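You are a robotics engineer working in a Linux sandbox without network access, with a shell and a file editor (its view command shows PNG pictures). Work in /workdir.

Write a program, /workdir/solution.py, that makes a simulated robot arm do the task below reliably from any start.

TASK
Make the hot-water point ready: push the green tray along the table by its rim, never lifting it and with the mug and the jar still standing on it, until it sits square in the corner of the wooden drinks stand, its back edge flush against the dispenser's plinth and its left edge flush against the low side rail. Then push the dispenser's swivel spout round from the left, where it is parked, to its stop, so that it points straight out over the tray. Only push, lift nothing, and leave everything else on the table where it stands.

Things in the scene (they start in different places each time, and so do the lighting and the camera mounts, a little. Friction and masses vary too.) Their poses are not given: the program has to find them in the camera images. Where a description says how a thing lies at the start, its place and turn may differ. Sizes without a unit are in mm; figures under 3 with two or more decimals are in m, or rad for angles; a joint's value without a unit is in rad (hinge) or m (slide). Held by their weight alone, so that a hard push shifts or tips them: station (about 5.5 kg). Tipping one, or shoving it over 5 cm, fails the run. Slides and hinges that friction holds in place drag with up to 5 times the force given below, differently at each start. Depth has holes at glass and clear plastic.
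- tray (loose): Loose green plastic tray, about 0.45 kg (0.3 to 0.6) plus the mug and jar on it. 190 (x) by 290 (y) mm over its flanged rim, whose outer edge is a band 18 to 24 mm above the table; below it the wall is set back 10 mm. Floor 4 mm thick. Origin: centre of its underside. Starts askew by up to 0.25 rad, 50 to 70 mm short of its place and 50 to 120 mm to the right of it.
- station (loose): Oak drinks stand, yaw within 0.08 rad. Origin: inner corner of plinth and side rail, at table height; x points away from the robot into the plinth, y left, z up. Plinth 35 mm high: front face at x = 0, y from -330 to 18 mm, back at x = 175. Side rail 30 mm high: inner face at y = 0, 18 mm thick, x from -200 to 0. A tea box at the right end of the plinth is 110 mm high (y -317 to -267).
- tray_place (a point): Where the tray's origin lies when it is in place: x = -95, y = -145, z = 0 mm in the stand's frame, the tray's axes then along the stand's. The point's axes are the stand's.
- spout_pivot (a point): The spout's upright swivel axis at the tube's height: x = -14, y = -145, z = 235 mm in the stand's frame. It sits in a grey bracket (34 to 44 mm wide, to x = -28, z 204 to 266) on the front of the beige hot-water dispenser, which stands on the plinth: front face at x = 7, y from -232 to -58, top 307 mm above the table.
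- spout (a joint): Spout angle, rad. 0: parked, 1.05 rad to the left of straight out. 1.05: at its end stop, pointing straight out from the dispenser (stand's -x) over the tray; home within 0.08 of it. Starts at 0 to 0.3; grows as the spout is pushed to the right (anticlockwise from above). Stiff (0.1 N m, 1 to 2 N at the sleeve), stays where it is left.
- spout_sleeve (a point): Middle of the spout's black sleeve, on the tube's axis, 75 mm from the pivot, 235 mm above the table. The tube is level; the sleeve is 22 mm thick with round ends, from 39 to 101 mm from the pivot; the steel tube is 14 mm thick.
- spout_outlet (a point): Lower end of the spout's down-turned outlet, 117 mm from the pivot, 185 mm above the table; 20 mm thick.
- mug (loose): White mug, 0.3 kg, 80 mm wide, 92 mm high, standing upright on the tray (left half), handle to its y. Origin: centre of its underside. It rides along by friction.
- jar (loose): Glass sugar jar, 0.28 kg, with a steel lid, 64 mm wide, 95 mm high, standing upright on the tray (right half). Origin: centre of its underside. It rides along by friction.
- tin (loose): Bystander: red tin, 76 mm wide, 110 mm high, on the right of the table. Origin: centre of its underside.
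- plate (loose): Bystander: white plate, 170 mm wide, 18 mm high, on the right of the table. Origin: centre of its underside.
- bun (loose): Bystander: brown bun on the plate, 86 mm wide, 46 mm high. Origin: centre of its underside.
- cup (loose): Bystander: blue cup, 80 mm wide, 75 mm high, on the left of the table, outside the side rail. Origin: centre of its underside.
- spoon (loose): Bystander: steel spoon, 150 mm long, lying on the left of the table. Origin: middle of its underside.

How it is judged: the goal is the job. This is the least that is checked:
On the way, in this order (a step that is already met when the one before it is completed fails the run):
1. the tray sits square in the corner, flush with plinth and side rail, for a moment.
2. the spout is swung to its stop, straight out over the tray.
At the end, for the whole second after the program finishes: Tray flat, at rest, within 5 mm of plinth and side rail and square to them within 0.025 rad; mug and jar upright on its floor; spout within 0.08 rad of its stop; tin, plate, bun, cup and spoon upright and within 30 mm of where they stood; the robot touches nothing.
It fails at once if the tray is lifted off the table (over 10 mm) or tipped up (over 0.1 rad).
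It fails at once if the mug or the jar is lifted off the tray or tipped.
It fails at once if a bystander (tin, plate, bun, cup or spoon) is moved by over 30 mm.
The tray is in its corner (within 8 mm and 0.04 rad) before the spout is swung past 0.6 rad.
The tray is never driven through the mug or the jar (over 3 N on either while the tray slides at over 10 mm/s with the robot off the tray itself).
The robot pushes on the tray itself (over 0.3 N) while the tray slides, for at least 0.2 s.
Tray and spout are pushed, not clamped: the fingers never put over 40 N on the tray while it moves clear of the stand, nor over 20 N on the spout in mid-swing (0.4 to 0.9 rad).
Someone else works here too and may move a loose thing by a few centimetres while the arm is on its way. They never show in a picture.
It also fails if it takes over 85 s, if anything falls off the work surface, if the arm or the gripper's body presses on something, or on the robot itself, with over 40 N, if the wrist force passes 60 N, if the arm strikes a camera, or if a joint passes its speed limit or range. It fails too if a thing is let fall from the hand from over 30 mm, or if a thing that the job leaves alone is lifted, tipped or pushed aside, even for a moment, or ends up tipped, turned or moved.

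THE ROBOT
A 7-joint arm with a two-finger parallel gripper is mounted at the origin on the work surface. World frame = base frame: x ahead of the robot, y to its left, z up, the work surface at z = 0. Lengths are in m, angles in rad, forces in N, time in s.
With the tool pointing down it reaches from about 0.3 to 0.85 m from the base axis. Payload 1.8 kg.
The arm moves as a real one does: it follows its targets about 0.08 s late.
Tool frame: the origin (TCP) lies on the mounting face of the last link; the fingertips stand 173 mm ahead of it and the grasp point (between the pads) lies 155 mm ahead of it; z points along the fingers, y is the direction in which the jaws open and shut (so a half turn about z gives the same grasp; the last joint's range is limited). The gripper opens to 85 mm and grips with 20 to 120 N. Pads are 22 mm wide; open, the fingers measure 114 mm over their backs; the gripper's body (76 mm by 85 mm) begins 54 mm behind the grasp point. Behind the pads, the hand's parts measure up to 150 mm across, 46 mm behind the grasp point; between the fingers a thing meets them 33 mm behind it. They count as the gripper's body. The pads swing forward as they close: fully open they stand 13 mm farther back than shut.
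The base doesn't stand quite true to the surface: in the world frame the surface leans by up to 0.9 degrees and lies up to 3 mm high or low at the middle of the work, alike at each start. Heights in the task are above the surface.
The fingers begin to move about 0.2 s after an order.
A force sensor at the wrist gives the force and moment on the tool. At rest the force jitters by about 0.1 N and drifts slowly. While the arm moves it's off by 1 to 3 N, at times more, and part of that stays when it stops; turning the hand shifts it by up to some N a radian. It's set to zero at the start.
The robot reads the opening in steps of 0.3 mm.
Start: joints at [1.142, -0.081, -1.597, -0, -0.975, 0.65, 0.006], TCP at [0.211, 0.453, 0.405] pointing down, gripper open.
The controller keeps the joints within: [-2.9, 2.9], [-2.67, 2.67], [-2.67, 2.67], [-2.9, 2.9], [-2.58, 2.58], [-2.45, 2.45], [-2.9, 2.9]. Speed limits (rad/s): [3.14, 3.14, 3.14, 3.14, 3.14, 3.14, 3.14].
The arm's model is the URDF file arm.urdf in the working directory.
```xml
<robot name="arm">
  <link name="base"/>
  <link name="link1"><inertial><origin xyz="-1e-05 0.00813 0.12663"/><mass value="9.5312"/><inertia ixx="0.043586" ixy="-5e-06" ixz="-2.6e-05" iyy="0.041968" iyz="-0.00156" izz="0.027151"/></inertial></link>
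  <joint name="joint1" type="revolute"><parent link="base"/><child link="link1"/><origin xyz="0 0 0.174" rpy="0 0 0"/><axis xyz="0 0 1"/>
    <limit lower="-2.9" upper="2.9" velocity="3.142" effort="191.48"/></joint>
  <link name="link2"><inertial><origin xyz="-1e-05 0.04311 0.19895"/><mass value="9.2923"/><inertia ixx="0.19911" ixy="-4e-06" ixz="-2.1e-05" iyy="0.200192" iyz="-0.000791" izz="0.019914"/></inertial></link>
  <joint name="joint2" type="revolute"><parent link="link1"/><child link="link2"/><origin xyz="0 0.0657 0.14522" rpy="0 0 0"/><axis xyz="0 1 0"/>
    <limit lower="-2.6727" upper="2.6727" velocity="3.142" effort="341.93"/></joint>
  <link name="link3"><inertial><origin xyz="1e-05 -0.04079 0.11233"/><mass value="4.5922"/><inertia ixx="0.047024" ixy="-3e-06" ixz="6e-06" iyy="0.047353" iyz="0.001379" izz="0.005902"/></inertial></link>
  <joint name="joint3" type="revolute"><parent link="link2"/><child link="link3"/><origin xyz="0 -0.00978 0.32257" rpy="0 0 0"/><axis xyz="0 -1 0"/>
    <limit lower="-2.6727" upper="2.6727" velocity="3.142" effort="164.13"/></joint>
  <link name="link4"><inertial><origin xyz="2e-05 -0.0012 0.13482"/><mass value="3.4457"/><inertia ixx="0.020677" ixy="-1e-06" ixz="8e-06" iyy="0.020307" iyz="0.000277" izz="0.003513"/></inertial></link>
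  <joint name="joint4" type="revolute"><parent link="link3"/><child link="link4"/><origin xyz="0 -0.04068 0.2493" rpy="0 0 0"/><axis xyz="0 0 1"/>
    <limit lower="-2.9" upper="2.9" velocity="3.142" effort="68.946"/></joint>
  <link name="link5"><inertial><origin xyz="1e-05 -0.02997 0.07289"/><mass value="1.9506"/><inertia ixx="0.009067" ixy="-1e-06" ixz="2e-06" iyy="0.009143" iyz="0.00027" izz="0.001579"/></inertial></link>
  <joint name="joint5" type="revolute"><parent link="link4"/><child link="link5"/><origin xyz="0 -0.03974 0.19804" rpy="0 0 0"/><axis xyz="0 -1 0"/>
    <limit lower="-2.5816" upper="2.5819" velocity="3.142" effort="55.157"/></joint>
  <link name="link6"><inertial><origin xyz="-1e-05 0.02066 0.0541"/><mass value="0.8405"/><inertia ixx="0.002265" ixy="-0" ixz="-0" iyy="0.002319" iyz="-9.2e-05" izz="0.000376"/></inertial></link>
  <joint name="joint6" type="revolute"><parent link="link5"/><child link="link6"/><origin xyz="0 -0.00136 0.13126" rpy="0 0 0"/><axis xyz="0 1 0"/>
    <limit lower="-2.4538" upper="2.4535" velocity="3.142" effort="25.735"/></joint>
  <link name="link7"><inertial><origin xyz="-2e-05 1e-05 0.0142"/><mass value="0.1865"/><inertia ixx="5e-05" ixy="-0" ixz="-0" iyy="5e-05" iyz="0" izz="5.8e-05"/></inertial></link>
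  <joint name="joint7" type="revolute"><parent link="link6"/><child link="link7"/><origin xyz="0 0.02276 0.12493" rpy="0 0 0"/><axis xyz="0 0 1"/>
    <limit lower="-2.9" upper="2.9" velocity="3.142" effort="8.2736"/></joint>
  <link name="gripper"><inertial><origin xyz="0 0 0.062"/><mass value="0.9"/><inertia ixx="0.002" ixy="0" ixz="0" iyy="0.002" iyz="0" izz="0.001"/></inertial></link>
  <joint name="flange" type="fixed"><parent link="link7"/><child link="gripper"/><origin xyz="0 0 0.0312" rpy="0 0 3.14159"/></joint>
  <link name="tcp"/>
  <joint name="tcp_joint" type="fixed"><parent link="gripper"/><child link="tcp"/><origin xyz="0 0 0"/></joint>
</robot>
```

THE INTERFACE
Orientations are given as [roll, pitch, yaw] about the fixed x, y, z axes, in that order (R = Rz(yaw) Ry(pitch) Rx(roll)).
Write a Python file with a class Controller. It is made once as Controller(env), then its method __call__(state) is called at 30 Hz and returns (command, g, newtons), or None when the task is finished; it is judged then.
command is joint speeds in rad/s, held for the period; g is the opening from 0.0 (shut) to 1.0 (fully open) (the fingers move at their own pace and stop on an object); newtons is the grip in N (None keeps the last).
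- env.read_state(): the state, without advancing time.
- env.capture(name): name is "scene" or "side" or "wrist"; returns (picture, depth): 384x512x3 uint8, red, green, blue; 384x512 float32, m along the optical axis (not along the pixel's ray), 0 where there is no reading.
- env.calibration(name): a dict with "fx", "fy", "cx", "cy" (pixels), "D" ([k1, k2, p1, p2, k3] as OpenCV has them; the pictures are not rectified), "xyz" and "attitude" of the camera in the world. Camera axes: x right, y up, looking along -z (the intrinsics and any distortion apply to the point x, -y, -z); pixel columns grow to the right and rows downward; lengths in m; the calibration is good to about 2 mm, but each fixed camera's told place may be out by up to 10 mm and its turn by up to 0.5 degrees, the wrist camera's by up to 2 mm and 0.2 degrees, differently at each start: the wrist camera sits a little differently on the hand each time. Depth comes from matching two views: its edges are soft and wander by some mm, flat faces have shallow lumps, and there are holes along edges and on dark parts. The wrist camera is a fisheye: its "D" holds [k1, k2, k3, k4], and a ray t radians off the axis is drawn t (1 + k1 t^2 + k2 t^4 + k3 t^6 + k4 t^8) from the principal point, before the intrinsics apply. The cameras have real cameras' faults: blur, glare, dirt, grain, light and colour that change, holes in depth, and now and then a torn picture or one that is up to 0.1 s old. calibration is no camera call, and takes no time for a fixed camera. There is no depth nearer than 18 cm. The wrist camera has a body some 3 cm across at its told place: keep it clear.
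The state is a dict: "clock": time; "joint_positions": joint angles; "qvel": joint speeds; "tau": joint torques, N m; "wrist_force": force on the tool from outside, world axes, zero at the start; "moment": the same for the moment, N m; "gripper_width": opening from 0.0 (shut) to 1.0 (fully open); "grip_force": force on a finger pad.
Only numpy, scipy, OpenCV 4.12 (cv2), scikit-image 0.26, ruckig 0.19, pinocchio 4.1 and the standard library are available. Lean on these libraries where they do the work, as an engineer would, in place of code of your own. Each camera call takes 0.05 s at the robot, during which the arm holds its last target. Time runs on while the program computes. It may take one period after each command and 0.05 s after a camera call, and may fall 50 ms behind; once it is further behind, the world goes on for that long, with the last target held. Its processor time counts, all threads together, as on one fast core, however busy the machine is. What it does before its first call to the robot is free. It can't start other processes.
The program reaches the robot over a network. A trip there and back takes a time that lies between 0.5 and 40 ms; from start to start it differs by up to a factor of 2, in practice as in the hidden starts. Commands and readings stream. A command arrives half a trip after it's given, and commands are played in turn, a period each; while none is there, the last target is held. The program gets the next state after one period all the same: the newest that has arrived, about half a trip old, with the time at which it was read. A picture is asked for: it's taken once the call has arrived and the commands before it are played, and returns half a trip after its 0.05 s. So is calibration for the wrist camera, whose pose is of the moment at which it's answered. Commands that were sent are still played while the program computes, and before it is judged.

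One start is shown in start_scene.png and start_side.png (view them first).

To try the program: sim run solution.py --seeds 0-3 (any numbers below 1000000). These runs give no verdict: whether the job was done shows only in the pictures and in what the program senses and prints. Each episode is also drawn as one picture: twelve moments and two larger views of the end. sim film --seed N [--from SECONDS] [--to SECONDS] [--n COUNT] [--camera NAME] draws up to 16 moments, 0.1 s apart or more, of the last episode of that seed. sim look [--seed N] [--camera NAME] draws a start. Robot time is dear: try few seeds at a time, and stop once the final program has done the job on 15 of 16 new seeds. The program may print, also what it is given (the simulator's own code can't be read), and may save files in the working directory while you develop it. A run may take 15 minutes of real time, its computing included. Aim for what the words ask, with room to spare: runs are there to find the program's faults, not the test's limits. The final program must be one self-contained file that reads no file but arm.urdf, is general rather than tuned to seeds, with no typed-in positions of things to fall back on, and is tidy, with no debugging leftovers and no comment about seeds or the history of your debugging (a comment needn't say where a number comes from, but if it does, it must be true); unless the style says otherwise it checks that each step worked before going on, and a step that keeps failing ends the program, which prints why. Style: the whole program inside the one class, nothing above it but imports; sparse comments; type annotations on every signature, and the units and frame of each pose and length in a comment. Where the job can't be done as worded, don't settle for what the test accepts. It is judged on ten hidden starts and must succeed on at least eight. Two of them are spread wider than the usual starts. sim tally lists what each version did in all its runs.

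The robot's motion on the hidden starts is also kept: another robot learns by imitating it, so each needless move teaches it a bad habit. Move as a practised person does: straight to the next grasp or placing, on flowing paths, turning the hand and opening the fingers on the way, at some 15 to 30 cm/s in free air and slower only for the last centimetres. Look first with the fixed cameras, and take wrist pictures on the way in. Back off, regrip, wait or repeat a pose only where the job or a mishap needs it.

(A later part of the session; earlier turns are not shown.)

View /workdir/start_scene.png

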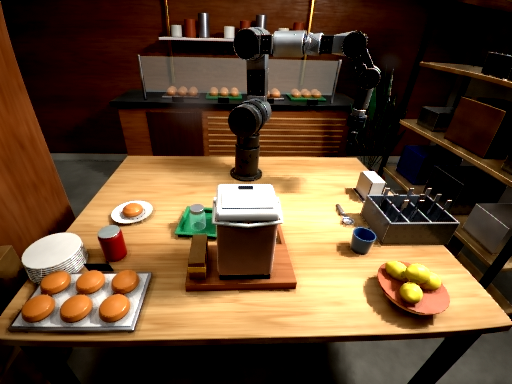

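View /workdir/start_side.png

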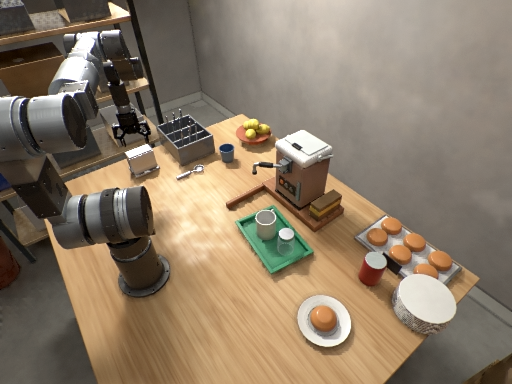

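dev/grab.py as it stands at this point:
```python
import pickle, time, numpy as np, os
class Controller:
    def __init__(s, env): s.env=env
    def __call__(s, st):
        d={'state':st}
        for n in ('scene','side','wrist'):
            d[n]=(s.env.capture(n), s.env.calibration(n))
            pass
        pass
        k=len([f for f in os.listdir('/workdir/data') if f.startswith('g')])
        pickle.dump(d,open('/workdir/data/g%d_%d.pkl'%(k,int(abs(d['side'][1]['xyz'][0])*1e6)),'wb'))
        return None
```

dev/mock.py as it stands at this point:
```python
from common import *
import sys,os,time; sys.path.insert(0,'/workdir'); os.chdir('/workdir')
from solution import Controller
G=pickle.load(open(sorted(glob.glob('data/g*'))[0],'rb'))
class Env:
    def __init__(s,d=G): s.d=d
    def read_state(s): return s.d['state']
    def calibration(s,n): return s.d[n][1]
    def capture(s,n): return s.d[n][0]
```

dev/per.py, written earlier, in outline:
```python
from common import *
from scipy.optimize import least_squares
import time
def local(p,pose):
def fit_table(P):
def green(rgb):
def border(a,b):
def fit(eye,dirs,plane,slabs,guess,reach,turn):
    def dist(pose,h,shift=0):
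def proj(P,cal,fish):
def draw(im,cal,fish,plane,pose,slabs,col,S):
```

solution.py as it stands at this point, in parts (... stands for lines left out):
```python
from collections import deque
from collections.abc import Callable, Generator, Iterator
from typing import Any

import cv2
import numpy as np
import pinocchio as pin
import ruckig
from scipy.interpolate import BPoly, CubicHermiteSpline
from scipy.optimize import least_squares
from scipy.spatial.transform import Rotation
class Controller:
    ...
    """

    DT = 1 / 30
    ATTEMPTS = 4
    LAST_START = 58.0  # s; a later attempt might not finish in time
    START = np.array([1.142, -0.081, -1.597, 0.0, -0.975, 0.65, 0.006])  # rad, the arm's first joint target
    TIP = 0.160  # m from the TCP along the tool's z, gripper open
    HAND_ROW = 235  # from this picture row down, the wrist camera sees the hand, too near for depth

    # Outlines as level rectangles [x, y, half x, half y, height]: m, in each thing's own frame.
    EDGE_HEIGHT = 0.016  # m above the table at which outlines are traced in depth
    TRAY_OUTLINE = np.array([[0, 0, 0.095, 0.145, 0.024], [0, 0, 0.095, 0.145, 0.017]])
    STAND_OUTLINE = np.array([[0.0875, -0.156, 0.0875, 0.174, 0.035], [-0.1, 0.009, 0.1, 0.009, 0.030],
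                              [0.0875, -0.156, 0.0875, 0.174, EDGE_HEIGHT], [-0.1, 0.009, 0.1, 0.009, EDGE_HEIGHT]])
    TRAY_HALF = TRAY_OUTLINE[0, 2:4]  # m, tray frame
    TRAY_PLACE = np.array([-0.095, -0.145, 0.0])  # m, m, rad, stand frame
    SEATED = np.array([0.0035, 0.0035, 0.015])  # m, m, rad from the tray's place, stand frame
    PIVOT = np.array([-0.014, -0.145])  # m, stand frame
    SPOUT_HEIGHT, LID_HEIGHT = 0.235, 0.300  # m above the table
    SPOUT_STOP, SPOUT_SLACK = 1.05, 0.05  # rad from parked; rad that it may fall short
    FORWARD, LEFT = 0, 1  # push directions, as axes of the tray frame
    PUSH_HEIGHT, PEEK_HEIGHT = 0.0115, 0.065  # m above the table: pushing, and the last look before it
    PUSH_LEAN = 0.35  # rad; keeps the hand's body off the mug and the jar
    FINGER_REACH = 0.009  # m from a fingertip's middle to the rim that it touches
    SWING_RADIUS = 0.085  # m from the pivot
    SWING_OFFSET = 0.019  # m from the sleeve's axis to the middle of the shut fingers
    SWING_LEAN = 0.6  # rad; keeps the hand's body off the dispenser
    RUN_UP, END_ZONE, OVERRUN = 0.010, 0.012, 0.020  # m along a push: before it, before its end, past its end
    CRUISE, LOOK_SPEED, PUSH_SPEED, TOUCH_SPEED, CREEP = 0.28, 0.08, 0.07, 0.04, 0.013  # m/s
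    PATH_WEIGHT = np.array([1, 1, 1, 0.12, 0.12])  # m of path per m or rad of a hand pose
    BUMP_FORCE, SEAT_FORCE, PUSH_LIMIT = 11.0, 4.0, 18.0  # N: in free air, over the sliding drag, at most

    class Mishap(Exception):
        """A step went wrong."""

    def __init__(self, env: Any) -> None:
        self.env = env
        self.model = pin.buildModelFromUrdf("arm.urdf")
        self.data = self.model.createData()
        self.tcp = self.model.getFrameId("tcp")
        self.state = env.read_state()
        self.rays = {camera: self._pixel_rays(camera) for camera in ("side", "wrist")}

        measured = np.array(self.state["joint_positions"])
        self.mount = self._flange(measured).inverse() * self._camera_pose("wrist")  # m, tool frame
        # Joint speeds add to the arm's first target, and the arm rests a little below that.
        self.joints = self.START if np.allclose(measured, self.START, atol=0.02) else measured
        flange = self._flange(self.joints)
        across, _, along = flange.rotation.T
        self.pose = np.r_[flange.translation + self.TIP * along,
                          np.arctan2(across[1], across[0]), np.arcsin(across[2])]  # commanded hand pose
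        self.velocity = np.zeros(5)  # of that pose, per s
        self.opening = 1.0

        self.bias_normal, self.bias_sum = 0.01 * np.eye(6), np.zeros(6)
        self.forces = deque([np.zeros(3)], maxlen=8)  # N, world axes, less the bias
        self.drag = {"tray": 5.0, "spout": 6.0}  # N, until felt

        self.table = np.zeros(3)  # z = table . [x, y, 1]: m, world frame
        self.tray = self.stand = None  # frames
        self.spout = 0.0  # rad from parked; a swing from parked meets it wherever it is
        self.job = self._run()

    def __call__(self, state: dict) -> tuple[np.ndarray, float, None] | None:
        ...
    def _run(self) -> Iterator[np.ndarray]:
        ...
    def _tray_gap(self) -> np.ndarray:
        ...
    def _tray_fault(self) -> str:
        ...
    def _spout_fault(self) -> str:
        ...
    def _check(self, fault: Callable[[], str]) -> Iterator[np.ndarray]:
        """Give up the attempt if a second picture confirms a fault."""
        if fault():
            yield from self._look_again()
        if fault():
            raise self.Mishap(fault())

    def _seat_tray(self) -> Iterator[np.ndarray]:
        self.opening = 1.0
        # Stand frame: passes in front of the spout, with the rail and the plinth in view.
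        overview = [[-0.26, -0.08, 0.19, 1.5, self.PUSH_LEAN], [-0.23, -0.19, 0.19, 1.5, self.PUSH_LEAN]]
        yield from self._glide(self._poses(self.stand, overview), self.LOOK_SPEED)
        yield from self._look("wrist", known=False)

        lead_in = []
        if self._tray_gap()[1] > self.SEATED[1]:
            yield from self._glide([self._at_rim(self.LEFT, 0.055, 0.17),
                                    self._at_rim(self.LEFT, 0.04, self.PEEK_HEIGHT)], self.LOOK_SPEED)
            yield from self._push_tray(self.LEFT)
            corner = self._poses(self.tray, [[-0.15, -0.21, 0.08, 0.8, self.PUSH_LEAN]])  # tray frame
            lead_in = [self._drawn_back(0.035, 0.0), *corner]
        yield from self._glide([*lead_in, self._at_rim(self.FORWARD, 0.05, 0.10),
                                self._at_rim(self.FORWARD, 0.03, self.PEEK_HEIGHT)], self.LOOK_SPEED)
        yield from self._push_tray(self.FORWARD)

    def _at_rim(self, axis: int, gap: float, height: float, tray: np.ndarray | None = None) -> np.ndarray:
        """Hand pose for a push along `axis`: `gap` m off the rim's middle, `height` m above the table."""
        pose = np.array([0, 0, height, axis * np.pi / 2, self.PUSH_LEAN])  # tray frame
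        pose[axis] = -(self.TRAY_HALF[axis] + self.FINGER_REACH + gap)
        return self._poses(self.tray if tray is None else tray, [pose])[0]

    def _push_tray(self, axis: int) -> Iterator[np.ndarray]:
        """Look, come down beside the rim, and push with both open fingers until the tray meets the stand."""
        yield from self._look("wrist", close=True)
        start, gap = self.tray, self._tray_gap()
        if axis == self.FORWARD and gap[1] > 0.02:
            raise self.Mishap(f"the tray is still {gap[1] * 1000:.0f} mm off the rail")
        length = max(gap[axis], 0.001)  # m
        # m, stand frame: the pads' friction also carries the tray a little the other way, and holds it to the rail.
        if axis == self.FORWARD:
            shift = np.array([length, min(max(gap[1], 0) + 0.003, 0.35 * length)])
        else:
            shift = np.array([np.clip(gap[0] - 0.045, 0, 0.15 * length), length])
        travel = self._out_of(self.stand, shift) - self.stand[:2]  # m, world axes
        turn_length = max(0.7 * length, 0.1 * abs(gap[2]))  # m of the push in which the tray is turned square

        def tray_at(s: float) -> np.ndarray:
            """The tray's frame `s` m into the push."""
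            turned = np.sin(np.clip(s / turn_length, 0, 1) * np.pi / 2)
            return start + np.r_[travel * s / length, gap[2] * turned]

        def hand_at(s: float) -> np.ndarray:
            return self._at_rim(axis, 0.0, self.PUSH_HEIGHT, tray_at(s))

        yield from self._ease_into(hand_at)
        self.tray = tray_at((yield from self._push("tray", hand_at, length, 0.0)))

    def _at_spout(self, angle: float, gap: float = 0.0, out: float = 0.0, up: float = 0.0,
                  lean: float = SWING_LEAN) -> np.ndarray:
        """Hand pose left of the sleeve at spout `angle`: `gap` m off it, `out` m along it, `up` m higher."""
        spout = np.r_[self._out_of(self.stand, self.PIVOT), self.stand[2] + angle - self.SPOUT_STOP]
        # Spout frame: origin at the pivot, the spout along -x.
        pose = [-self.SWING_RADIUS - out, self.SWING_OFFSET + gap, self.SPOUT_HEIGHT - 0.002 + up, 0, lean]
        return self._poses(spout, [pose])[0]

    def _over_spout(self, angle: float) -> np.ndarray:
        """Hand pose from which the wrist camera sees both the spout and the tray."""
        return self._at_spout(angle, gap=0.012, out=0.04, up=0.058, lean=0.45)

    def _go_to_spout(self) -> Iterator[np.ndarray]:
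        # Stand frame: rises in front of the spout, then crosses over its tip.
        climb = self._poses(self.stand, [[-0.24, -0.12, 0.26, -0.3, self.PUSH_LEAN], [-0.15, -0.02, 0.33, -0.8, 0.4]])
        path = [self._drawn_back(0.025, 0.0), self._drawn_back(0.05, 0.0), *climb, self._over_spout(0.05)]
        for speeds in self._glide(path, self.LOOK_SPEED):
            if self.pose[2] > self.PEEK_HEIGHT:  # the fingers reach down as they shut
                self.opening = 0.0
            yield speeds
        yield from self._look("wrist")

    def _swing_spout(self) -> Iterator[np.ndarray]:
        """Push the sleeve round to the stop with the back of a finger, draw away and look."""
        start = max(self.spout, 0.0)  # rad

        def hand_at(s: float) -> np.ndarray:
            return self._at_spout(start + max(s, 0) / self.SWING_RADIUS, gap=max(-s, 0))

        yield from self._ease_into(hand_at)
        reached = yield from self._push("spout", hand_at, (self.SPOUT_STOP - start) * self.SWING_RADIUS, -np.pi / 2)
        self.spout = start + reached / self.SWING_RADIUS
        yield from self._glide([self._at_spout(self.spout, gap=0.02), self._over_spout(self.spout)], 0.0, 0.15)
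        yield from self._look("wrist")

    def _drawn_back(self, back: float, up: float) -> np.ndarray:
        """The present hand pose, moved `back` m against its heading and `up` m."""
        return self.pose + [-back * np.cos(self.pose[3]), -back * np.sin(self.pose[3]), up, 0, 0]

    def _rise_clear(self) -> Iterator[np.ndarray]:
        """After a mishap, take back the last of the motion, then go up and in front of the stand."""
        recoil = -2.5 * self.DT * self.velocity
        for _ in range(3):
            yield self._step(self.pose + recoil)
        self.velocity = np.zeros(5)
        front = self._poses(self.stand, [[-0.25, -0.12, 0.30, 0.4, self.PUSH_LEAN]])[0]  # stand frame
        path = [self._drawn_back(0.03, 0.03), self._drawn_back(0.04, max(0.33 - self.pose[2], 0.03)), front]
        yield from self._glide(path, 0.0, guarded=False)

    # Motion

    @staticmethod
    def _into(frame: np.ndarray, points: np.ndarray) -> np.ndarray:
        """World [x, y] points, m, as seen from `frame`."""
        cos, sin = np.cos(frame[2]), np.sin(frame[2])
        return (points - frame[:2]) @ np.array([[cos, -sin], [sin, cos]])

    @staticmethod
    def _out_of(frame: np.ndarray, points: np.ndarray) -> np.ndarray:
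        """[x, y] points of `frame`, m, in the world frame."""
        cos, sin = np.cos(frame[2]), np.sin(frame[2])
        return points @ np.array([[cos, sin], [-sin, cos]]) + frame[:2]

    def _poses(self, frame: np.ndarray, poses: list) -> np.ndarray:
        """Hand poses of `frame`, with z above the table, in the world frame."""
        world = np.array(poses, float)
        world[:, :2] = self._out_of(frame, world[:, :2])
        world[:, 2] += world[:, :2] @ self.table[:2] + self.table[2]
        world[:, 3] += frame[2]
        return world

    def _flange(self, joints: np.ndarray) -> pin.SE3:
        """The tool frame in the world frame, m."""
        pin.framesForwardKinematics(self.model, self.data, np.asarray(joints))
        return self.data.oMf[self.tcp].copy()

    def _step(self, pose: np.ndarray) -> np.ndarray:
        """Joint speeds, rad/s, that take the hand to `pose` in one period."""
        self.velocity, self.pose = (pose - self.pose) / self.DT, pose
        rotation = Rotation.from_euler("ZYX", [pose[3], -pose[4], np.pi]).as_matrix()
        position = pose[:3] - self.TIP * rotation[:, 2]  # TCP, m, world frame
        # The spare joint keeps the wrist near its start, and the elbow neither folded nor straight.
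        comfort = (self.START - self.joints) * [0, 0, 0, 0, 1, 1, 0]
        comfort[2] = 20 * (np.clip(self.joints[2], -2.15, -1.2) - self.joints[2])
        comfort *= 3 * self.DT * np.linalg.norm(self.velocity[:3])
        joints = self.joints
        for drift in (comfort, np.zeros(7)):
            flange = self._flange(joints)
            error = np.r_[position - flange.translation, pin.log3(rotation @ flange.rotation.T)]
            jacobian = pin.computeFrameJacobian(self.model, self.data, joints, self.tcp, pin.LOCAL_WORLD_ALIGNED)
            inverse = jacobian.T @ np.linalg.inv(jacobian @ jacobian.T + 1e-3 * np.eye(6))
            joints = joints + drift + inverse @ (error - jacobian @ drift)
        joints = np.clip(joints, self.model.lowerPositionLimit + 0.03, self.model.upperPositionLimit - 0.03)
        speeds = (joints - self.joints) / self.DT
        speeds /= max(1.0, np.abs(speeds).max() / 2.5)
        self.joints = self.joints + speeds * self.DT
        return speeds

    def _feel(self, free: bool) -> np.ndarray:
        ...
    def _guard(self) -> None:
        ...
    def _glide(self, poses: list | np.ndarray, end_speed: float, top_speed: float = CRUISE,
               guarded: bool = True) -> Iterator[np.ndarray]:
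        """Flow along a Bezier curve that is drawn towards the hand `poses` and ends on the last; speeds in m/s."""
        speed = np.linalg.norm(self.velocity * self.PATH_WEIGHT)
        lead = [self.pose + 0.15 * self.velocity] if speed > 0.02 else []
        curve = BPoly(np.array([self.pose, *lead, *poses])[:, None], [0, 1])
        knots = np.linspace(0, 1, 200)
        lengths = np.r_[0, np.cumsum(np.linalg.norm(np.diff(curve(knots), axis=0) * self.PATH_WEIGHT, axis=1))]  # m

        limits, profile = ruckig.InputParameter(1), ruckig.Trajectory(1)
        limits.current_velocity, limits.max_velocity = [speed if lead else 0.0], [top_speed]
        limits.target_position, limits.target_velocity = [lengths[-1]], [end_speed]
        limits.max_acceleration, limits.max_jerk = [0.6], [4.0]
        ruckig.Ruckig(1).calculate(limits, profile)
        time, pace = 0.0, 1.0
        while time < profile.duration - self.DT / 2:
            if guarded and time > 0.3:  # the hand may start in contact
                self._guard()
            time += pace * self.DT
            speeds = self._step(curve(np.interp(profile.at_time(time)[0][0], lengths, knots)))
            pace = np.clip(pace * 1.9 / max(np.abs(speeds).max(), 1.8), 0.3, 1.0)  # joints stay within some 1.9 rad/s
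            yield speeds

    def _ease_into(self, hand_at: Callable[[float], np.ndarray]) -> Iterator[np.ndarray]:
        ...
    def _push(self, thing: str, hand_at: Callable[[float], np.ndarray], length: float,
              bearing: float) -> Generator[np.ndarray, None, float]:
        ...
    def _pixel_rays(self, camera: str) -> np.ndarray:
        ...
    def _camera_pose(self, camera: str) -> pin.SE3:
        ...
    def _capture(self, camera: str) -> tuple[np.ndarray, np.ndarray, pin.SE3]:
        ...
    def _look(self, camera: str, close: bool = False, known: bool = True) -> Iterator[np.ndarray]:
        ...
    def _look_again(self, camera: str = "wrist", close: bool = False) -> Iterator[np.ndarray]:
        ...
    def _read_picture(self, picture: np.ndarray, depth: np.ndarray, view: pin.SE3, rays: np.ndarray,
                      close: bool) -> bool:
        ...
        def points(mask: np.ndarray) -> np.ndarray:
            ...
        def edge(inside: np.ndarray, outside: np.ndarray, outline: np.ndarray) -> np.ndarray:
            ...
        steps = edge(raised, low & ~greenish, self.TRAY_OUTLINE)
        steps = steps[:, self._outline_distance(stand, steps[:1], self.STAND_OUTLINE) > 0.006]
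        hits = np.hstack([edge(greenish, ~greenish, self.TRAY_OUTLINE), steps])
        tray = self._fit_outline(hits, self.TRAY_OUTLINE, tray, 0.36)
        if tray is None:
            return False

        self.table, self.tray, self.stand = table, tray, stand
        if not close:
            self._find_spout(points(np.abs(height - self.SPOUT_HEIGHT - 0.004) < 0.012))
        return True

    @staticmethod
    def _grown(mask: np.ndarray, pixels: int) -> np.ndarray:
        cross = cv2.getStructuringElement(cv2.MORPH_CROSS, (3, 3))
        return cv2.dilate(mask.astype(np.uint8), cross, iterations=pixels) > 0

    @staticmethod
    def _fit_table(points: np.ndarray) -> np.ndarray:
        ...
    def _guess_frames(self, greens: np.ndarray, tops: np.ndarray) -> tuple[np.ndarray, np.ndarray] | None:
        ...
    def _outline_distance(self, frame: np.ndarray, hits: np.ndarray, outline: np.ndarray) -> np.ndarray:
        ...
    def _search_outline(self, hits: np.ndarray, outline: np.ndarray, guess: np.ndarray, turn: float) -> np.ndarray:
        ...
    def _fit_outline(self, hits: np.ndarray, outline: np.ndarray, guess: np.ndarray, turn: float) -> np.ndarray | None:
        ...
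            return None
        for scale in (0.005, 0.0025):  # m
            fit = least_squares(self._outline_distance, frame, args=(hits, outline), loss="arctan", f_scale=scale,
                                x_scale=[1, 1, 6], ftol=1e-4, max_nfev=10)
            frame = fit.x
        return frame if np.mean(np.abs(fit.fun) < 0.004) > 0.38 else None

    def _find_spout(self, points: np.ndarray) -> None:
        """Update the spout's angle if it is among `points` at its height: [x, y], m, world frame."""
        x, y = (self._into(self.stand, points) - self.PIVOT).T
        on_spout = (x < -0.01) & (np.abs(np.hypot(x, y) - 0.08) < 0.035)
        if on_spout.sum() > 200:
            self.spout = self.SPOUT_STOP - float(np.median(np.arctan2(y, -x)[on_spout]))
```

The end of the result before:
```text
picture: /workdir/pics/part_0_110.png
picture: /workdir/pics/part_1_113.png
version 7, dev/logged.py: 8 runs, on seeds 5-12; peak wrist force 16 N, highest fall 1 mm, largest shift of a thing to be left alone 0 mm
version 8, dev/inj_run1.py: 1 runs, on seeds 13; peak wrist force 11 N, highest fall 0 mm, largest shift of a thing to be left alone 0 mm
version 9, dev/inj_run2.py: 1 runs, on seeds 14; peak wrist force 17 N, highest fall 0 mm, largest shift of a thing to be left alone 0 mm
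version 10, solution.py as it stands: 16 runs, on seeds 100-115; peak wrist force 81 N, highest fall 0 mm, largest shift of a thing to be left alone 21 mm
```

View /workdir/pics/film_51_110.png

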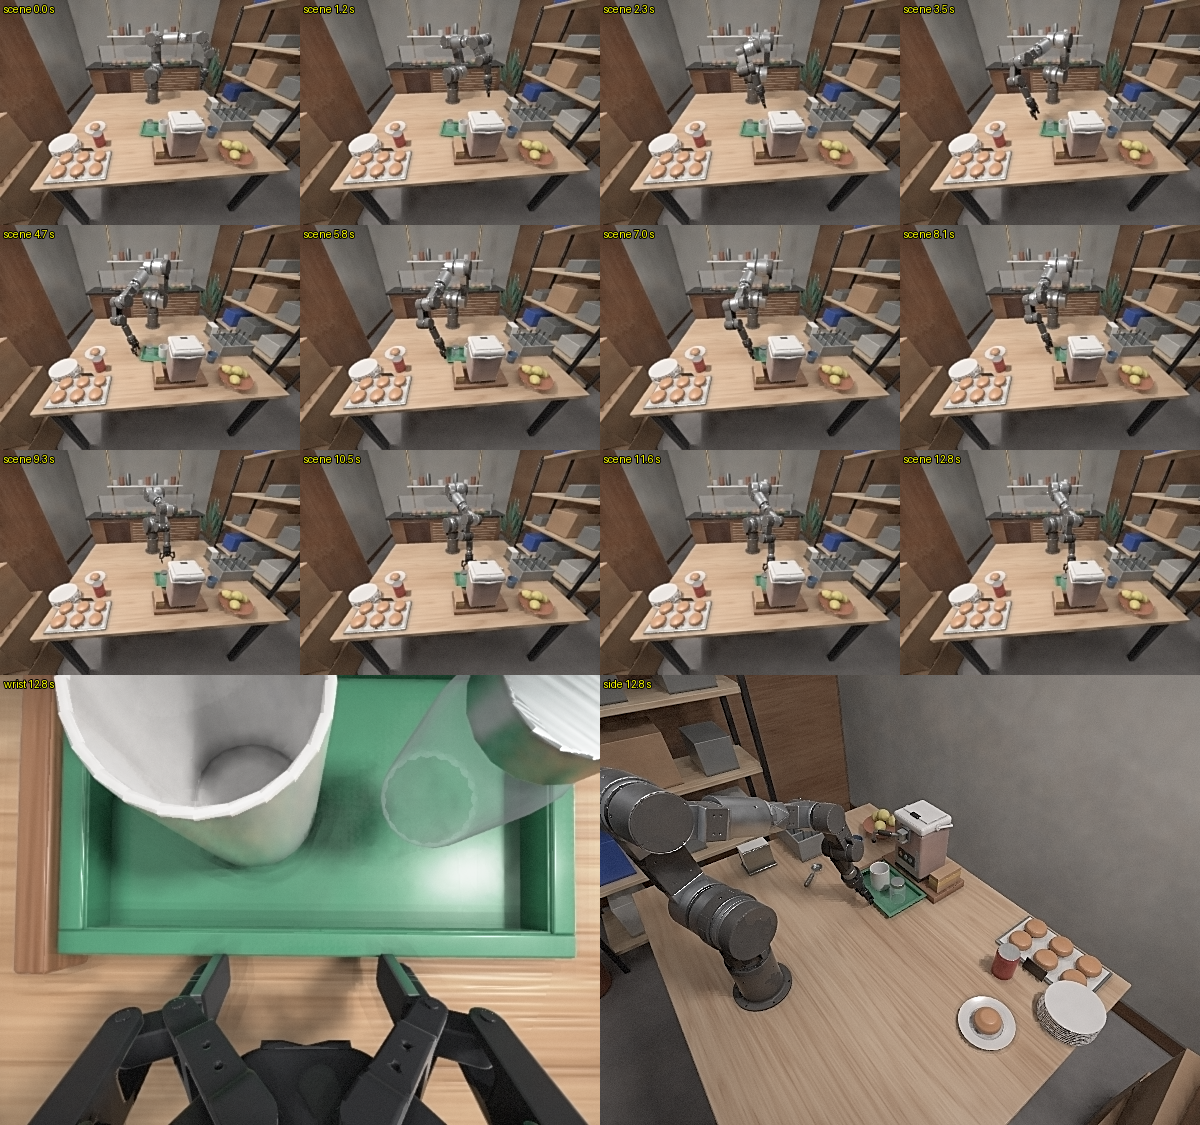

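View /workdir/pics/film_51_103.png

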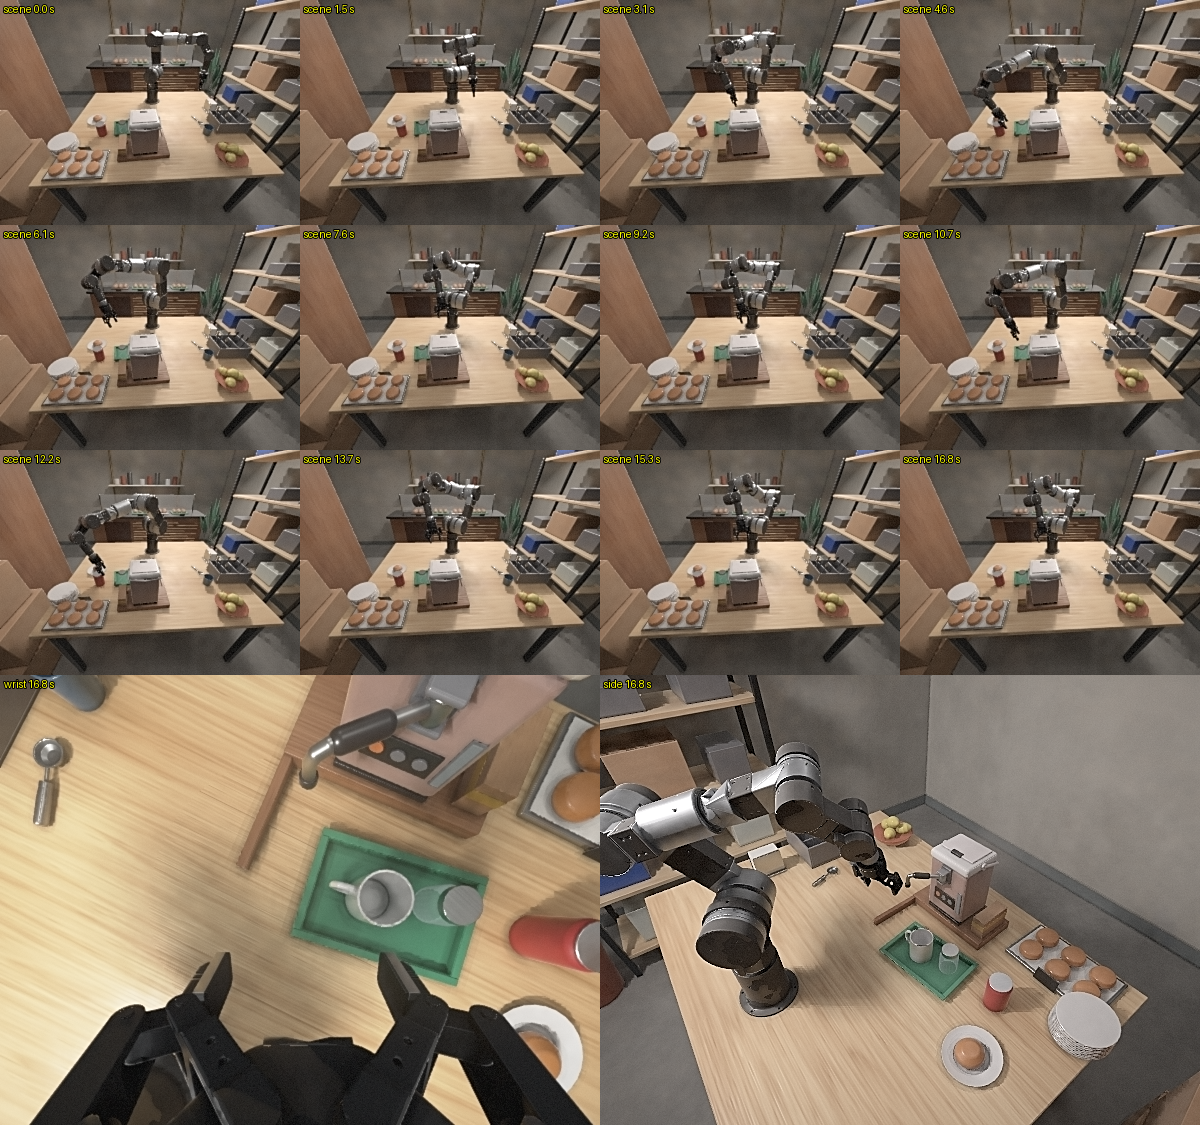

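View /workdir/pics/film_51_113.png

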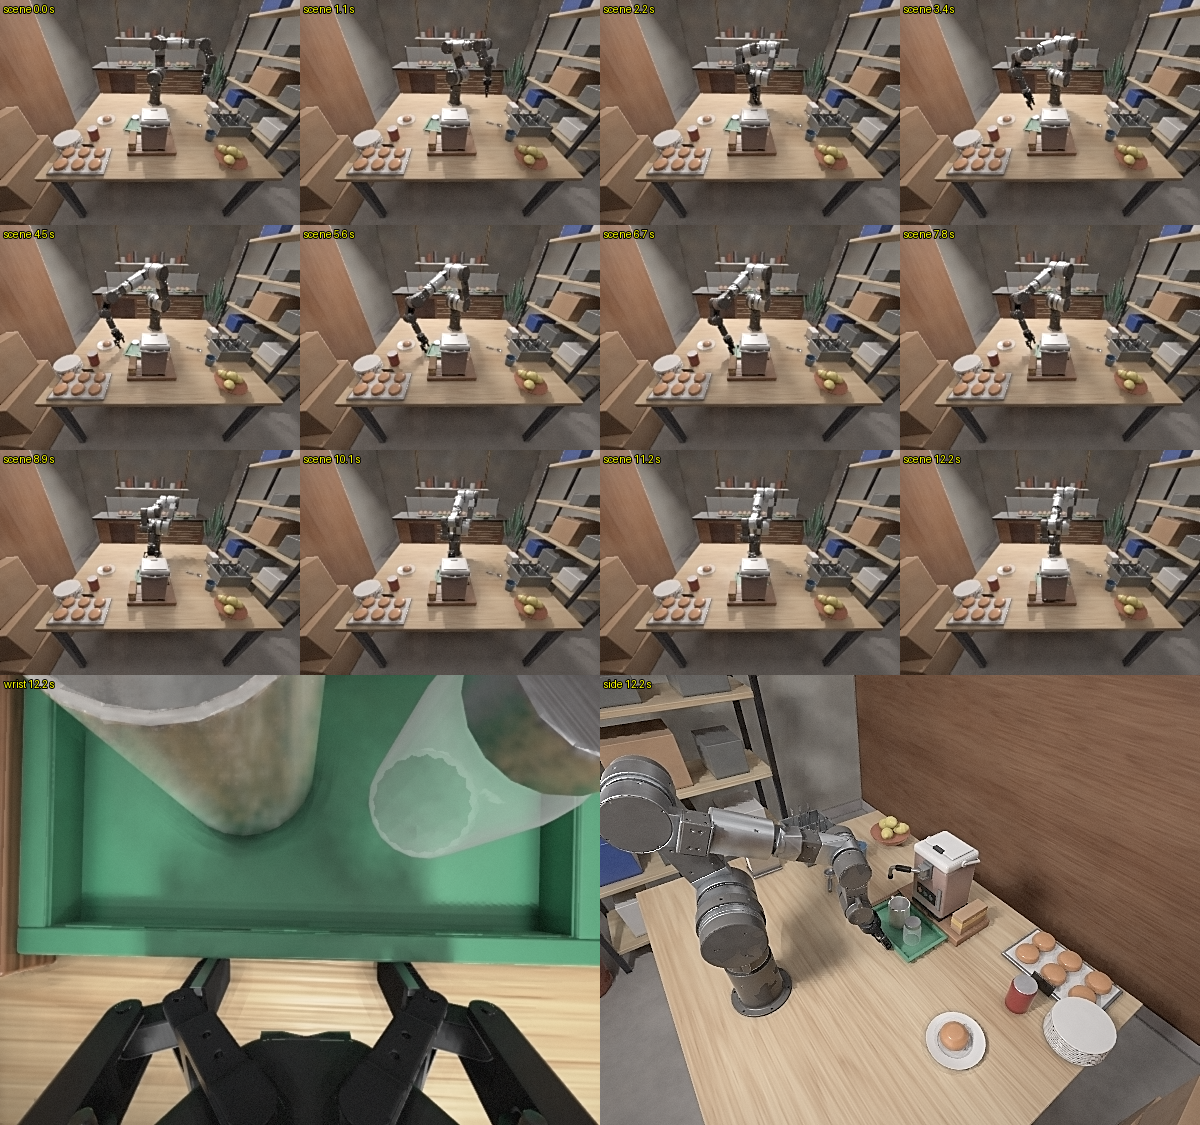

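```bash
cd /workdir; ls data/g* > dev/before.txt; sim run dev/grab.py --seeds 103 | head -1; ls data/g* | grep -v -f dev/before.txt; cd dev; cat > t8.py <<'E'
from mock import *
from per import fit_table
for f in sorted(glob.glob('data/g*')):
    d=pickle.load(open(f,'rb'));c=Controller(Env(d));c._read_picture(*c._capture('side'),c.rays['side'],False)
    (rgb,dep),cal=d['side'];P=cloud(dep,cal)[dep>0];h=P[:,2]-P[:,:2]@c.table[:2]-c.table[2]
    tin=P[(abs(h-.108)<.006)&(P[:,1]<-.39)&(P[:,1]>-.6)&(P[:,0]>.5)&(P[:,0]<.7)][:,:2];tin=np.median(tin,0)
    L=c._into(c.tray,P[:,:2]);j=L[(abs(h-.097)<.008)&(abs(L[:,0])<.095)&(L[:,1]<-.02)&(L[:,1]>-.145)]
    bun=P[(h>.012)&(h<.03)&(P[:,1]<-.38)&(P[:,1]>-.68)&(P[:,0]>.3)&(P[:,0]<.55)][:,:2];bun=np.percentile(bun,[2,98],axis=0).mean(0)
    print(f[5:9],'stand',c.stand,'tray',c.tray,'tin',tin,'in tray',c._into(c.tray,tin),'plate',bun,'jar',np.median(j,0),np.percentile(j[:,1],1).round(3))
E
python t8.py
```

```text
seed 103: ran (1.48 s)
data/g16_39500.pkl
g0_4 stand [0.6901 0.1875 0.0233] tray [ 0.5391 -0.0413  0.1064] tin [ 0.5935 -0.4628] in tray [ 0.0093 -0.4249] plate [ 0.4486 -0.5467] jar [-0.0136 -0.067 ] -0.092
g10_ stand [ 0.7208  0.1244 -0.0513] tray [ 0.547  -0.0833 -0.0952] tin [ 0.6266 -0.4842] in tray [ 0.1173 -0.3916] plate [ 0.4208 -0.5138] jar [ 0.0038 -0.0645] -0.086
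g11_ stand [ 0.6658  0.1531 -0.0645] tray [ 0.5046 -0.0934  0.1442] tin [ 0.6034 -0.5127] in tray [ 0.0376 -0.4292] plate [ 0.414  -0.5406] jar [ 0.0114 -0.0761] -0.101
g12_ stand [ 0.6335  0.2268 -0.0325] tray [0.4797 0.0112 0.1632] tin [ 0.6189 -0.4531] in tray [ 0.0619 -0.4807] plate [ 0.4578 -0.5463] jar [-0.0108 -0.0663] -0.088
g13_ stand [ 0.6185  0.2916 -0.0407] tray [0.4486 0.079  0.154 ] tin [ 0.6173 -0.5218] in tray [ 0.0746 -0.6196] plate [ 0.4682 -0.5044] jar [-0.0216 -0.0792] -0.103
g14_ stand [ 0.6811  0.2871 -0.0587] tray [ 0.5052  0.0843 -0.0892] tin [ 0.5864 -0.5265] in tray [ 0.1353 -0.6011] plate [ 0.4291 -0.552 ] jar [ 0.0164 -0.063 ] -0.082
g15_ stand [0.6516 0.0647 0.0644] tray [ 0.5105 -0.1556  0.047 ] tin [ 0.6383 -0.4573] in tray [ 0.1135 -0.3074] plate [ 0.4508 -0.5462] jar [ 0.006  -0.0724] -0.094
g16_ stand [0.6218 0.0484 0.0567] tray [ 0.4757 -0.2042  0.1537] tin [ 0.539  -0.4376] in tray [ 0.0268 -0.2404] plate [ 0.4125 -0.521 ] jar [ 0.0155 -0.0722] -0.096
g1_2 stand [ 0.6513  0.0504 -0.058 ] tray [ 0.4854 -0.1914 -0.1759] tin [ 0.633  -0.4843] in tray [ 0.1965 -0.2626] plate [ 0.4506 -0.5136] jar [-0.0246 -0.0784] -0.1
g2_2 stand [0.7122 0.1538 0.0774] tray [ 0.5709 -0.062   0.0907] tin [ 0.5899 -0.541 ] in tray [-0.0244 -0.4788] plate [ 0.4098 -0.5176] jar [ 0.0086 -0.0617] -0.084
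g3_2 stand [ 0.6725  0.1538 -0.0749] tray [ 0.5102 -0.0555 -0.0559] tin [ 0.5745 -0.519 ] in tray [ 0.0901 -0.4592] plate [ 0.4378 -0.5429] jar [-0.0361 -0.0859] -0.108
g4_2 stand [ 0.6259  0.2324 -0.0398] tray [0.4645 0.0207 0.0668] tin [ 0.6317 -0.5087] in tray [ 0.1315 -0.5394] plate [ 0.3699 -0.5561] jar [ 0.0294 -0.0659] -0.09
g5_4 stand [ 0.6634  0.0845 -0.0294] tray [ 0.4994 -0.1464 -0.2593] tin [ 0.6186 -0.5066] in tray [ 0.2075 -0.3177] plate [ 0.3779 -0.5025] jar [-0.0241 -0.0812] -0.106
g6_1 stand [ 0.6976  0.0865 -0.0665] tray [ 0.5275 -0.1106  0.1258] tin [ 0.633  -0.5116] in tray [ 0.0543 -0.4111] plate [ 0.4395 -0.497 ] jar [ 0.0097 -0.062 ] -0.086
g7_4 stand [ 0.6731  0.1326 -0.0398] tray [ 0.516  -0.1274  0.1091] tin [ 0.6201 -0.5187] in tray [ 0.0608 -0.4003] plate [ 0.3796 -0.4799] jar [-0.0142 -0.0717] -0.095
g8_1 stand [0.6798 0.2064 0.0427] tray [ 0.5328 -0.0353 -0.1511] tin [ 0.6331 -0.5247] in tray [ 0.1729 -0.4687] plate [ 0.3762 -0.5501] jar [ 0.0063 -0.0741] -0.096
g9_1 stand [0.6471 0.2143 0.0439] tray [ 0.5091  0.0021 -0.1872] tin [ 0.632  -0.4833] in tray [ 0.2111 -0.454 ] plate [ 0.3913 -0.5379] jar [ 0.0199 -0.0671] -0.086
```

```bash
cd /workdir; cp solution.py dev/v10.py; python - <<'E'
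s=open('solution.py').read()
def rep(a,b,n=1):
    global s
    assert s.count(a)==n,a
    s=s.replace(a,b)
def between(a,b,new):
    global s
    i=s.index(a);j=s.index(b,i);s=s[:i]+new+s[j:]
rep("from typing import Any","from itertools import product\nfrom typing import Any, NamedTuple")
rep('''    HAND_ROW = 235''','''    # Fingers, links and body as [half x, half y, where each begins behind the fingertips]: m, tool frame.
    HAND_BOXES = np.array([[0.011, 0.057, 0.0], [0.020, 0.075, 0.035], [0.038, 0.0425, 0.059]])
    AMPLE_ROOM, FAIR_ROOM, LEAST_ROOM = 0.016, 0.012, 0.004  # m between the hand and things it mustn't touch
    HAND_ROW = 235''')
rep('''    def __init__(self, env''','''    class Stance(NamedTuple):
        """How the hand stands at the tray's rim."""

        axis: int  # of the tray frame, along which it pushes
        lean: float  # rad
        offset: float  # m from the rim's middle along the tray frame's other axis
        standoff: float  # m off the rim at the last look
        carry: float  # m that the pads' friction may take the tray sideways per m pushed

    FRONT = Stance(FORWARD, PUSH_LEAN, 0.0, 0.03, 0.35)
    SLANTED = Stance(FORWARD, PUSH_LEAN, -0.04, 0.03, 0.7)

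    def __init__(self, env''')
rep('''        self.spout = 0.0  #''','''        self.load = self.bystanders = None  # [x, y, height] points: m, tray frame and stand frame
        self.spout = 0.0  #''')
between("    def _seat_tray(self)","    def _at_spout(",'''    def _seat_tray(self) -> Iterator[np.ndarray]:
        self.opening = 1.0
        # Stand frame: passes in front of the spout.
        yield from self._survey(list(self._poses(self.stand, [[-0.26, -0.08, 0.19, 1.5, self.PUSH_LEAN]])))
        lead_in = []
        if self._tray_gap()[1] > self.SEATED[1]:
            side = self._side_stance()
            if self._room(side) < self.FAIR_ROOM and self._tray_gap()[0] > 0.02:
                # Something stands close on the right: a slanted push from the front takes the tray away from it.
                yield from self._peek(self.SLANTED, [], 0.13)
                yield from self._push_tray(self.SLANTED)
                yield from self._survey([*self._release(), self._drawn_back(0.06, 0.18)])
                side = self._side_stance()
            self._need_room(side)
            yield from self._peek(side, [], 0.17)
            self._need_room(side)
            yield from self._push_tray(side)
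            corner = self._poses(self.tray, [[-0.15, -0.21, 0.08, 0.8, self.PUSH_LEAN]])  # tray frame
            lead_in = [self._drawn_back(0.035, 0.0), *corner]
        yield from self._peek(self.FRONT, lead_in, 0.10)
        if self._tray_gap()[1] > 0.02:
            raise self.Mishap(self._tray_fault())
        yield from self._push_tray(self.FRONT)

    def _survey(self, lead_in: list) -> Iterator[np.ndarray]:
        """Go by the hand poses `lead_in` to where the tray, the rail and the plinth are in view, and look."""
        overview = self._poses(self.stand, [[-0.23, -0.19, 0.19, 1.5, self.PUSH_LEAN]])  # stand frame
        yield from self._glide([*lead_in, *overview], self.LOOK_SPEED)
        yield from self._look("wrist", known=False)

    def _at_rim(self, stance: Stance, gap: float, height: float, tray: np.ndarray | None = None) -> np.ndarray:
        """Hand pose `gap` m off the rim of the tray, or of one at the frame `tray`, and `height` m above the table."""
        pose = np.array([stance.offset, stance.offset, height, stance.axis * np.pi / 2, stance.lean])  # tray frame
        pose[stance.axis] = -(self.TRAY_HALF[stance.axis] + self.FINGER_REACH + gap)
        return self._poses(self.tray if tray is None else tray, [pose])[0]

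    def _room(self, stance: Stance) -> float:
        """The hand's least distance, m, from the mug, the jar and the bystanders as it comes down and starts to push."""
        points = np.vstack([self._poses(self.tray, self.load), self._poses(self.stand, self.bystanders)])  # world frame
        points = points[np.linalg.norm(points[:, :2] - self._at_rim(stance, 0, 0)[:2], axis=1) < 0.2]
        distances = np.ones(len(points) + 3)
        for gap, height in ((stance.standoff, self.PEEK_HEIGHT), ((stance.standoff + self.RUN_UP) / 2 + 0.008, 0.03),
                            (self.RUN_UP, self.PUSH_HEIGHT), (0.0, self.PUSH_HEIGHT)):
            pose = self._at_rim(stance, gap, height)
            local = (points - pose[:3]) @ self._rotation(pose)  # tool axes
            excess = np.c_[np.abs(local[:, :2]), local[:, 2]] + (self.HAND_BOXES * [-1, -1, 1])[:, None]
            distances[3:] = np.minimum(distances[3:], np.linalg.norm(np.maximum(excess, 0), axis=2).min(axis=0))
        return float(np.partition(distances, 2)[2])  # a stray point or two is noise

    def _side_stance(self) -> Stance:
        """The first stance at the right rim that has ample room, or else the roomiest."""
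        best_room, best = -1.0, None
        for offset, lean, standoff in product((0.0, -0.03), (self.PUSH_LEAN, 0.25, 0.15, 0.05), (0.04, 0.01)):
            stance = self.Stance(self.LEFT, lean, offset, standoff, 0.15)
            room = self._room(stance)
            if room > self.AMPLE_ROOM:
                return stance
            if room > best_room:
                best_room, best = room, stance
        return best

    def _need_room(self, stance: Stance) -> None:
        if self._room(stance) < self.LEAST_ROOM:
            raise self.Mishap("there is no room for the hand at the tray's right rim")

    def _peek(self, stance: Stance, lead_in: list, arc: float) -> Iterator[np.ndarray]:
        """Go by the hand poses `lead_in`, then down from `arc` m above the table, for a last look at the rim."""
        yield from self._glide([*lead_in, self._at_rim(stance, stance.standoff + 0.015, arc),
                                self._at_rim(stance, stance.standoff, self.PEEK_HEIGHT)], self.LOOK_SPEED)
        yield from self._look("wrist", close=True)

    def _push_tray(self, stance: Stance) -> Iterator[np.ndarray]:
        """Come down beside the rim and push with both open fingers, squaring the tray, until it meets the stand."""
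        start, gap = self.tray, self._tray_gap()
        length = max(gap[stance.axis], 0.001)  # m
        # m, stand frame: a forward push holds the tray to the rail, one to the left keeps it off the plinth.
        aside = max(gap[1], 0) + 0.003 if stance.axis == self.FORWARD else max(gap[0] - 0.045, 0)
        shift = np.full(2, min(aside, stance.carry * length))
        shift[stance.axis] = length
        travel = self._out_of(self.stand, shift) - self.stand[:2]  # m, world axes
        turn_length = max(0.7 * length, 0.1 * abs(gap[2]))  # m of the push in which the tray is turned square

        def tray_at(s: float) -> np.ndarray:
            """The tray's frame `s` m into the push."""
            turned = np.sin(np.clip(s / turn_length, 0, 1) * np.pi / 2)
            return start + np.r_[travel * s / length, gap[2] * turned]

        def hand_at(s: float) -> np.ndarray:
            return self._at_rim(stance, 0.0, self.PUSH_HEIGHT, tray_at(s))

        yield from self._ease_into(hand_at)
        self.tray = tray_at((yield from self._push("tray", hand_at, length, 0.0)))

''')
rep("path = [self._drawn_back(0.025, 0.0), self._drawn_back(0.05, 0.0), *climb, self._over_spout(0.05)]\n        for speeds in self._glide(path, self.LOOK_SPEED):",
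    "for speeds in self._glide([*self._release(), *climb, self._over_spout(0.05)], self.LOOK_SPEED):")
between("    def _rise_clear","    # Motion",'''    def _release(self) -> list:
        """Hand poses that draw the fingers level off the rim, so that they don't drag it up."""
        return [self._drawn_back(0.025, 0.0), self._drawn_back(0.05, 0.0)]

    def _rise_clear(self) -> Iterator[np.ndarray]:
        """After a mishap, give way to whatever the hand feels, then go up and in front of the stand."""
        tips = self._flange(self.state["joint_positions"]).act(np.array([0, 0, self.TIP]))  # m, world frame
        eased = np.r_[tips + np.clip(0.0005 * self._feel(free=False), -0.008, 0.008), self.pose[3:]]
        for pose in np.linspace(self.pose, eased, 4)[1:]:
            yield self._step(pose)
        self.velocity = np.zeros(5)
        front = self._poses(self.stand, [[-0.25, -0.12, 0.30, 0.4, self.PUSH_LEAN]])[0]  # stand frame
        path = [self._drawn_back(0.015, 0.04), self._drawn_back(0.02, max(0.33 - self.pose[2], 0.04)), front]
        yield from self._glide(path, 0.0, guarded=False)

''')
rep('''    def _poses(self, frame: np.ndarray, poses: list) -> np.ndarray:
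        """Hand poses of `frame`, with z above the table, in the world frame."""''','''    def _poses(self, frame: np.ndarray, poses: list | np.ndarray) -> np.ndarray:
        """Hand poses or points of `frame`, with z above the table, in the world frame."""''')
rep("world[:, 3] += frame[2]","world[:, 3:4] += frame[2]")
rep('''    def _flange(self''','''    @staticmethod
    def _rotation(pose: np.ndarray) -> np.ndarray:
        """The tool's axes at a hand pose, in the world frame."""
        return Rotation.from_euler("ZYX", [pose[3], -pose[4], np.pi]).as_matrix()

    def _flange(self''')
rep('''        rotation = Rotation.from_euler("ZYX", [pose[3], -pose[4], np.pi]).as_matrix()
''','''        rotation = self._rotation(pose)
''')
rep('''            if guarded and time > 0.3:  # the hand may start in contact
                self._guard()
''','''            if guarded and (lead or time > 0.55):
                self._guard()
            else:  # a hand that starts from rest may still be in contact
                self._feel(free=False)
''')
rep('''        self.table, self.tray, self.stand = table, tray, stand
''','''        self.table, self.tray, self.stand = table, tray, stand
        if self.load is None:
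            standing = (height > 0.012) & (height < 0.16)  # m
            self._sort_obstacles(points(standing), height[standing])
''')
rep('''    def _find_spout(self''','''    def _sort_obstacles(self, points: np.ndarray, heights: np.ndarray) -> None:
        """Split [x, y] `points`, m, world frame, at `heights`, m, into the tray's load and the bystanders."""
        local = self._into(self.tray, points)
        on_tray = np.all(np.abs(local) < self.TRAY_HALF + 0.015, axis=1)
        self.load = np.c_[local, heights][on_tray & (heights > 0.045)]
        beside = ~on_tray & (local[:, 1] < 0) & (np.linalg.norm(local, axis=1) < 0.45)
        self.bystanders = np.c_[self._into(self.stand, points), heights][beside]

    def _find_spout(self''')
open('solution.py','w').write(s)
print([i+1 for i,l in enumerate(s.split('\n')) if len(l)>120], s.count('\n'))
E
cat > dev/t9.py <<'E'
from mock import *
for f in sorted(glob.glob('data/g*')):
    c=Controller(Env(pickle.load(open(f,'rb'))));c._read_picture(*c._capture('side'),c.rays['side'],False)
    t=time.process_time();st=c._side_stance();t=time.process_time()-t
    out=[tuple(st),round(c._room(st)*1000,1),round(t,3),len(c.load),len(c.bystanders)]
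    g=c._tray_gap();c.tray=np.r_[c._out_of(c.stand,c.TRAY_PLACE[:2]-[0,g[1]-.7*g[0]]),c.stand[2]]
    st=c._side_stance();out+=['slanted',tuple(st),round(c._room(st)*1000,1)]
    c.tray=np.r_[c._out_of(c.stand,c.TRAY_PLACE[:2]-[0,.005]),c.stand[2]];st=c._side_stance();out+=['touch-up',tuple(st),round(c._room(st)*1000,1)]
    print(f[5:9],*out)
E
cd dev; OMP_NUM_THREADS=1 timeout 100 python t9.py
```

```text
[196] 635
g0_4 (1, 0.35, 0.0, 0.04, 0.15) 45.3 0.003 525 2363 slanted (1, 0.35, 0.0, 0.04, 0.15) 33.7 touch-up (1, 0.35, 0.0, 0.04, 0.15) 26.0
g10_ (1, 0.35, 0.0, 0.04, 0.15) 52.0 0.002 537 3490 slanted (1, 0.35, 0.0, 0.04, 0.15) 26.1 touch-up (1, 0.35, 0.0, 0.04, 0.15) 23.0
g11_ (1, 0.35, 0.0, 0.04, 0.15) 38.3 0.003 536 2930 slanted (1, 0.35, 0.0, 0.04, 0.15) 38.3 touch-up (1, 0.35, 0.0, 0.04, 0.15) 24.9
g12_ (1, 0.35, 0.0, 0.04, 0.15) 49.2 0.003 520 1531 slanted (1, 0.35, 0.0, 0.04, 0.15) 31.0 touch-up (1, 0.35, 0.0, 0.04, 0.15) 24.3
g13_ (1, 0.35, 0.0, 0.04, 0.15) 35.8 0.003 494 1747 slanted (1, 0.35, 0.0, 0.04, 0.15) 29.7 touch-up (1, 0.35, 0.0, 0.04, 0.15) 25.4
g14_ (1, 0.35, 0.0, 0.04, 0.15) 54.3 0.002 465 1383 slanted (1, 0.35, 0.0, 0.04, 0.15) 27.4 touch-up (1, 0.35, 0.0, 0.04, 0.15) 24.8
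g15_ (1, 0.35, 0.0, 0.04, 0.15) 43.2 0.005 550 4482 slanted (1, 0.35, 0.0, 0.04, 0.15) 27.6 touch-up (1, 0.35, 0.0, 0.04, 0.15) 24.1
g16_ (1, 0.35, 0.0, 0.04, 0.15) 0.0 0.064 619 5579 slanted (1, 0.15, 0.0, 0.01, 0.15) 22.3 touch-up (1, 0.35, 0.0, 0.04, 0.15) 22.9
g1_2 (1, 0.35, 0.0, 0.04, 0.15) 37.0 0.003 601 4116 slanted (1, 0.35, 0.0, 0.04, 0.15) 37.0 touch-up (1, 0.35, 0.0, 0.04, 0.15) 23.6
g2_2 (1, 0.35, 0.0, 0.04, 0.15) 54.0 0.003 487 2371 slanted (1, 0.35, 0.0, 0.04, 0.15) 23.2 touch-up (1, 0.35, 0.0, 0.04, 0.15) 20.9
g3_2 (1, 0.35, 0.0, 0.04, 0.15) 30.2 0.003 550 2241 slanted (1, 0.35, 0.0, 0.04, 0.15) 30.2 touch-up (1, 0.35, 0.0, 0.04, 0.15) 26.9
g4_2 (1, 0.35, 0.0, 0.04, 0.15) 49.1 0.002 506 1873 slanted (1, 0.35, 0.0, 0.04, 0.15) 32.9 touch-up (1, 0.35, 0.0, 0.04, 0.15) 27.0
g5_4 (1, 0.35, 0.0, 0.04, 0.15) 35.0 0.002 589 3631 slanted (1, 0.35, 0.0, 0.04, 0.15) 34.5 touch-up (1, 0.35, 0.0, 0.04, 0.15) 24.8
g6_1 (1, 0.35, 0.0, 0.04, 0.15) 54.3 0.003 536 4226 slanted (1, 0.35, 0.0, 0.04, 0.15) 30.1 touch-up (1, 0.35, 0.0, 0.04, 0.15) 27.9
g7_4 (1, 0.35, 0.0, 0.04, 0.15) 44.4 0.003 535 3958 slanted (1, 0.35, 0.0, 0.04, 0.15) 44.4 touch-up (1, 0.35, 0.0, 0.04, 0.15) 26.8
g8_1 (1, 0.35, 0.0, 0.04, 0.15) 40.9 0.002 486 933 slanted (1, 0.35, 0.0, 0.04, 0.15) 33.7 touch-up (1, 0.35, 0.0, 0.04, 0.15) 25.3
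g9_1 (1, 0.35, 0.0, 0.04, 0.15) 52.0 0.003 492 1009 slanted (1, 0.35, 0.0, 0.04, 0.15) 28.3 touch-up (1, 0.35, 0.0, 0.04, 0.15) 25.3
```

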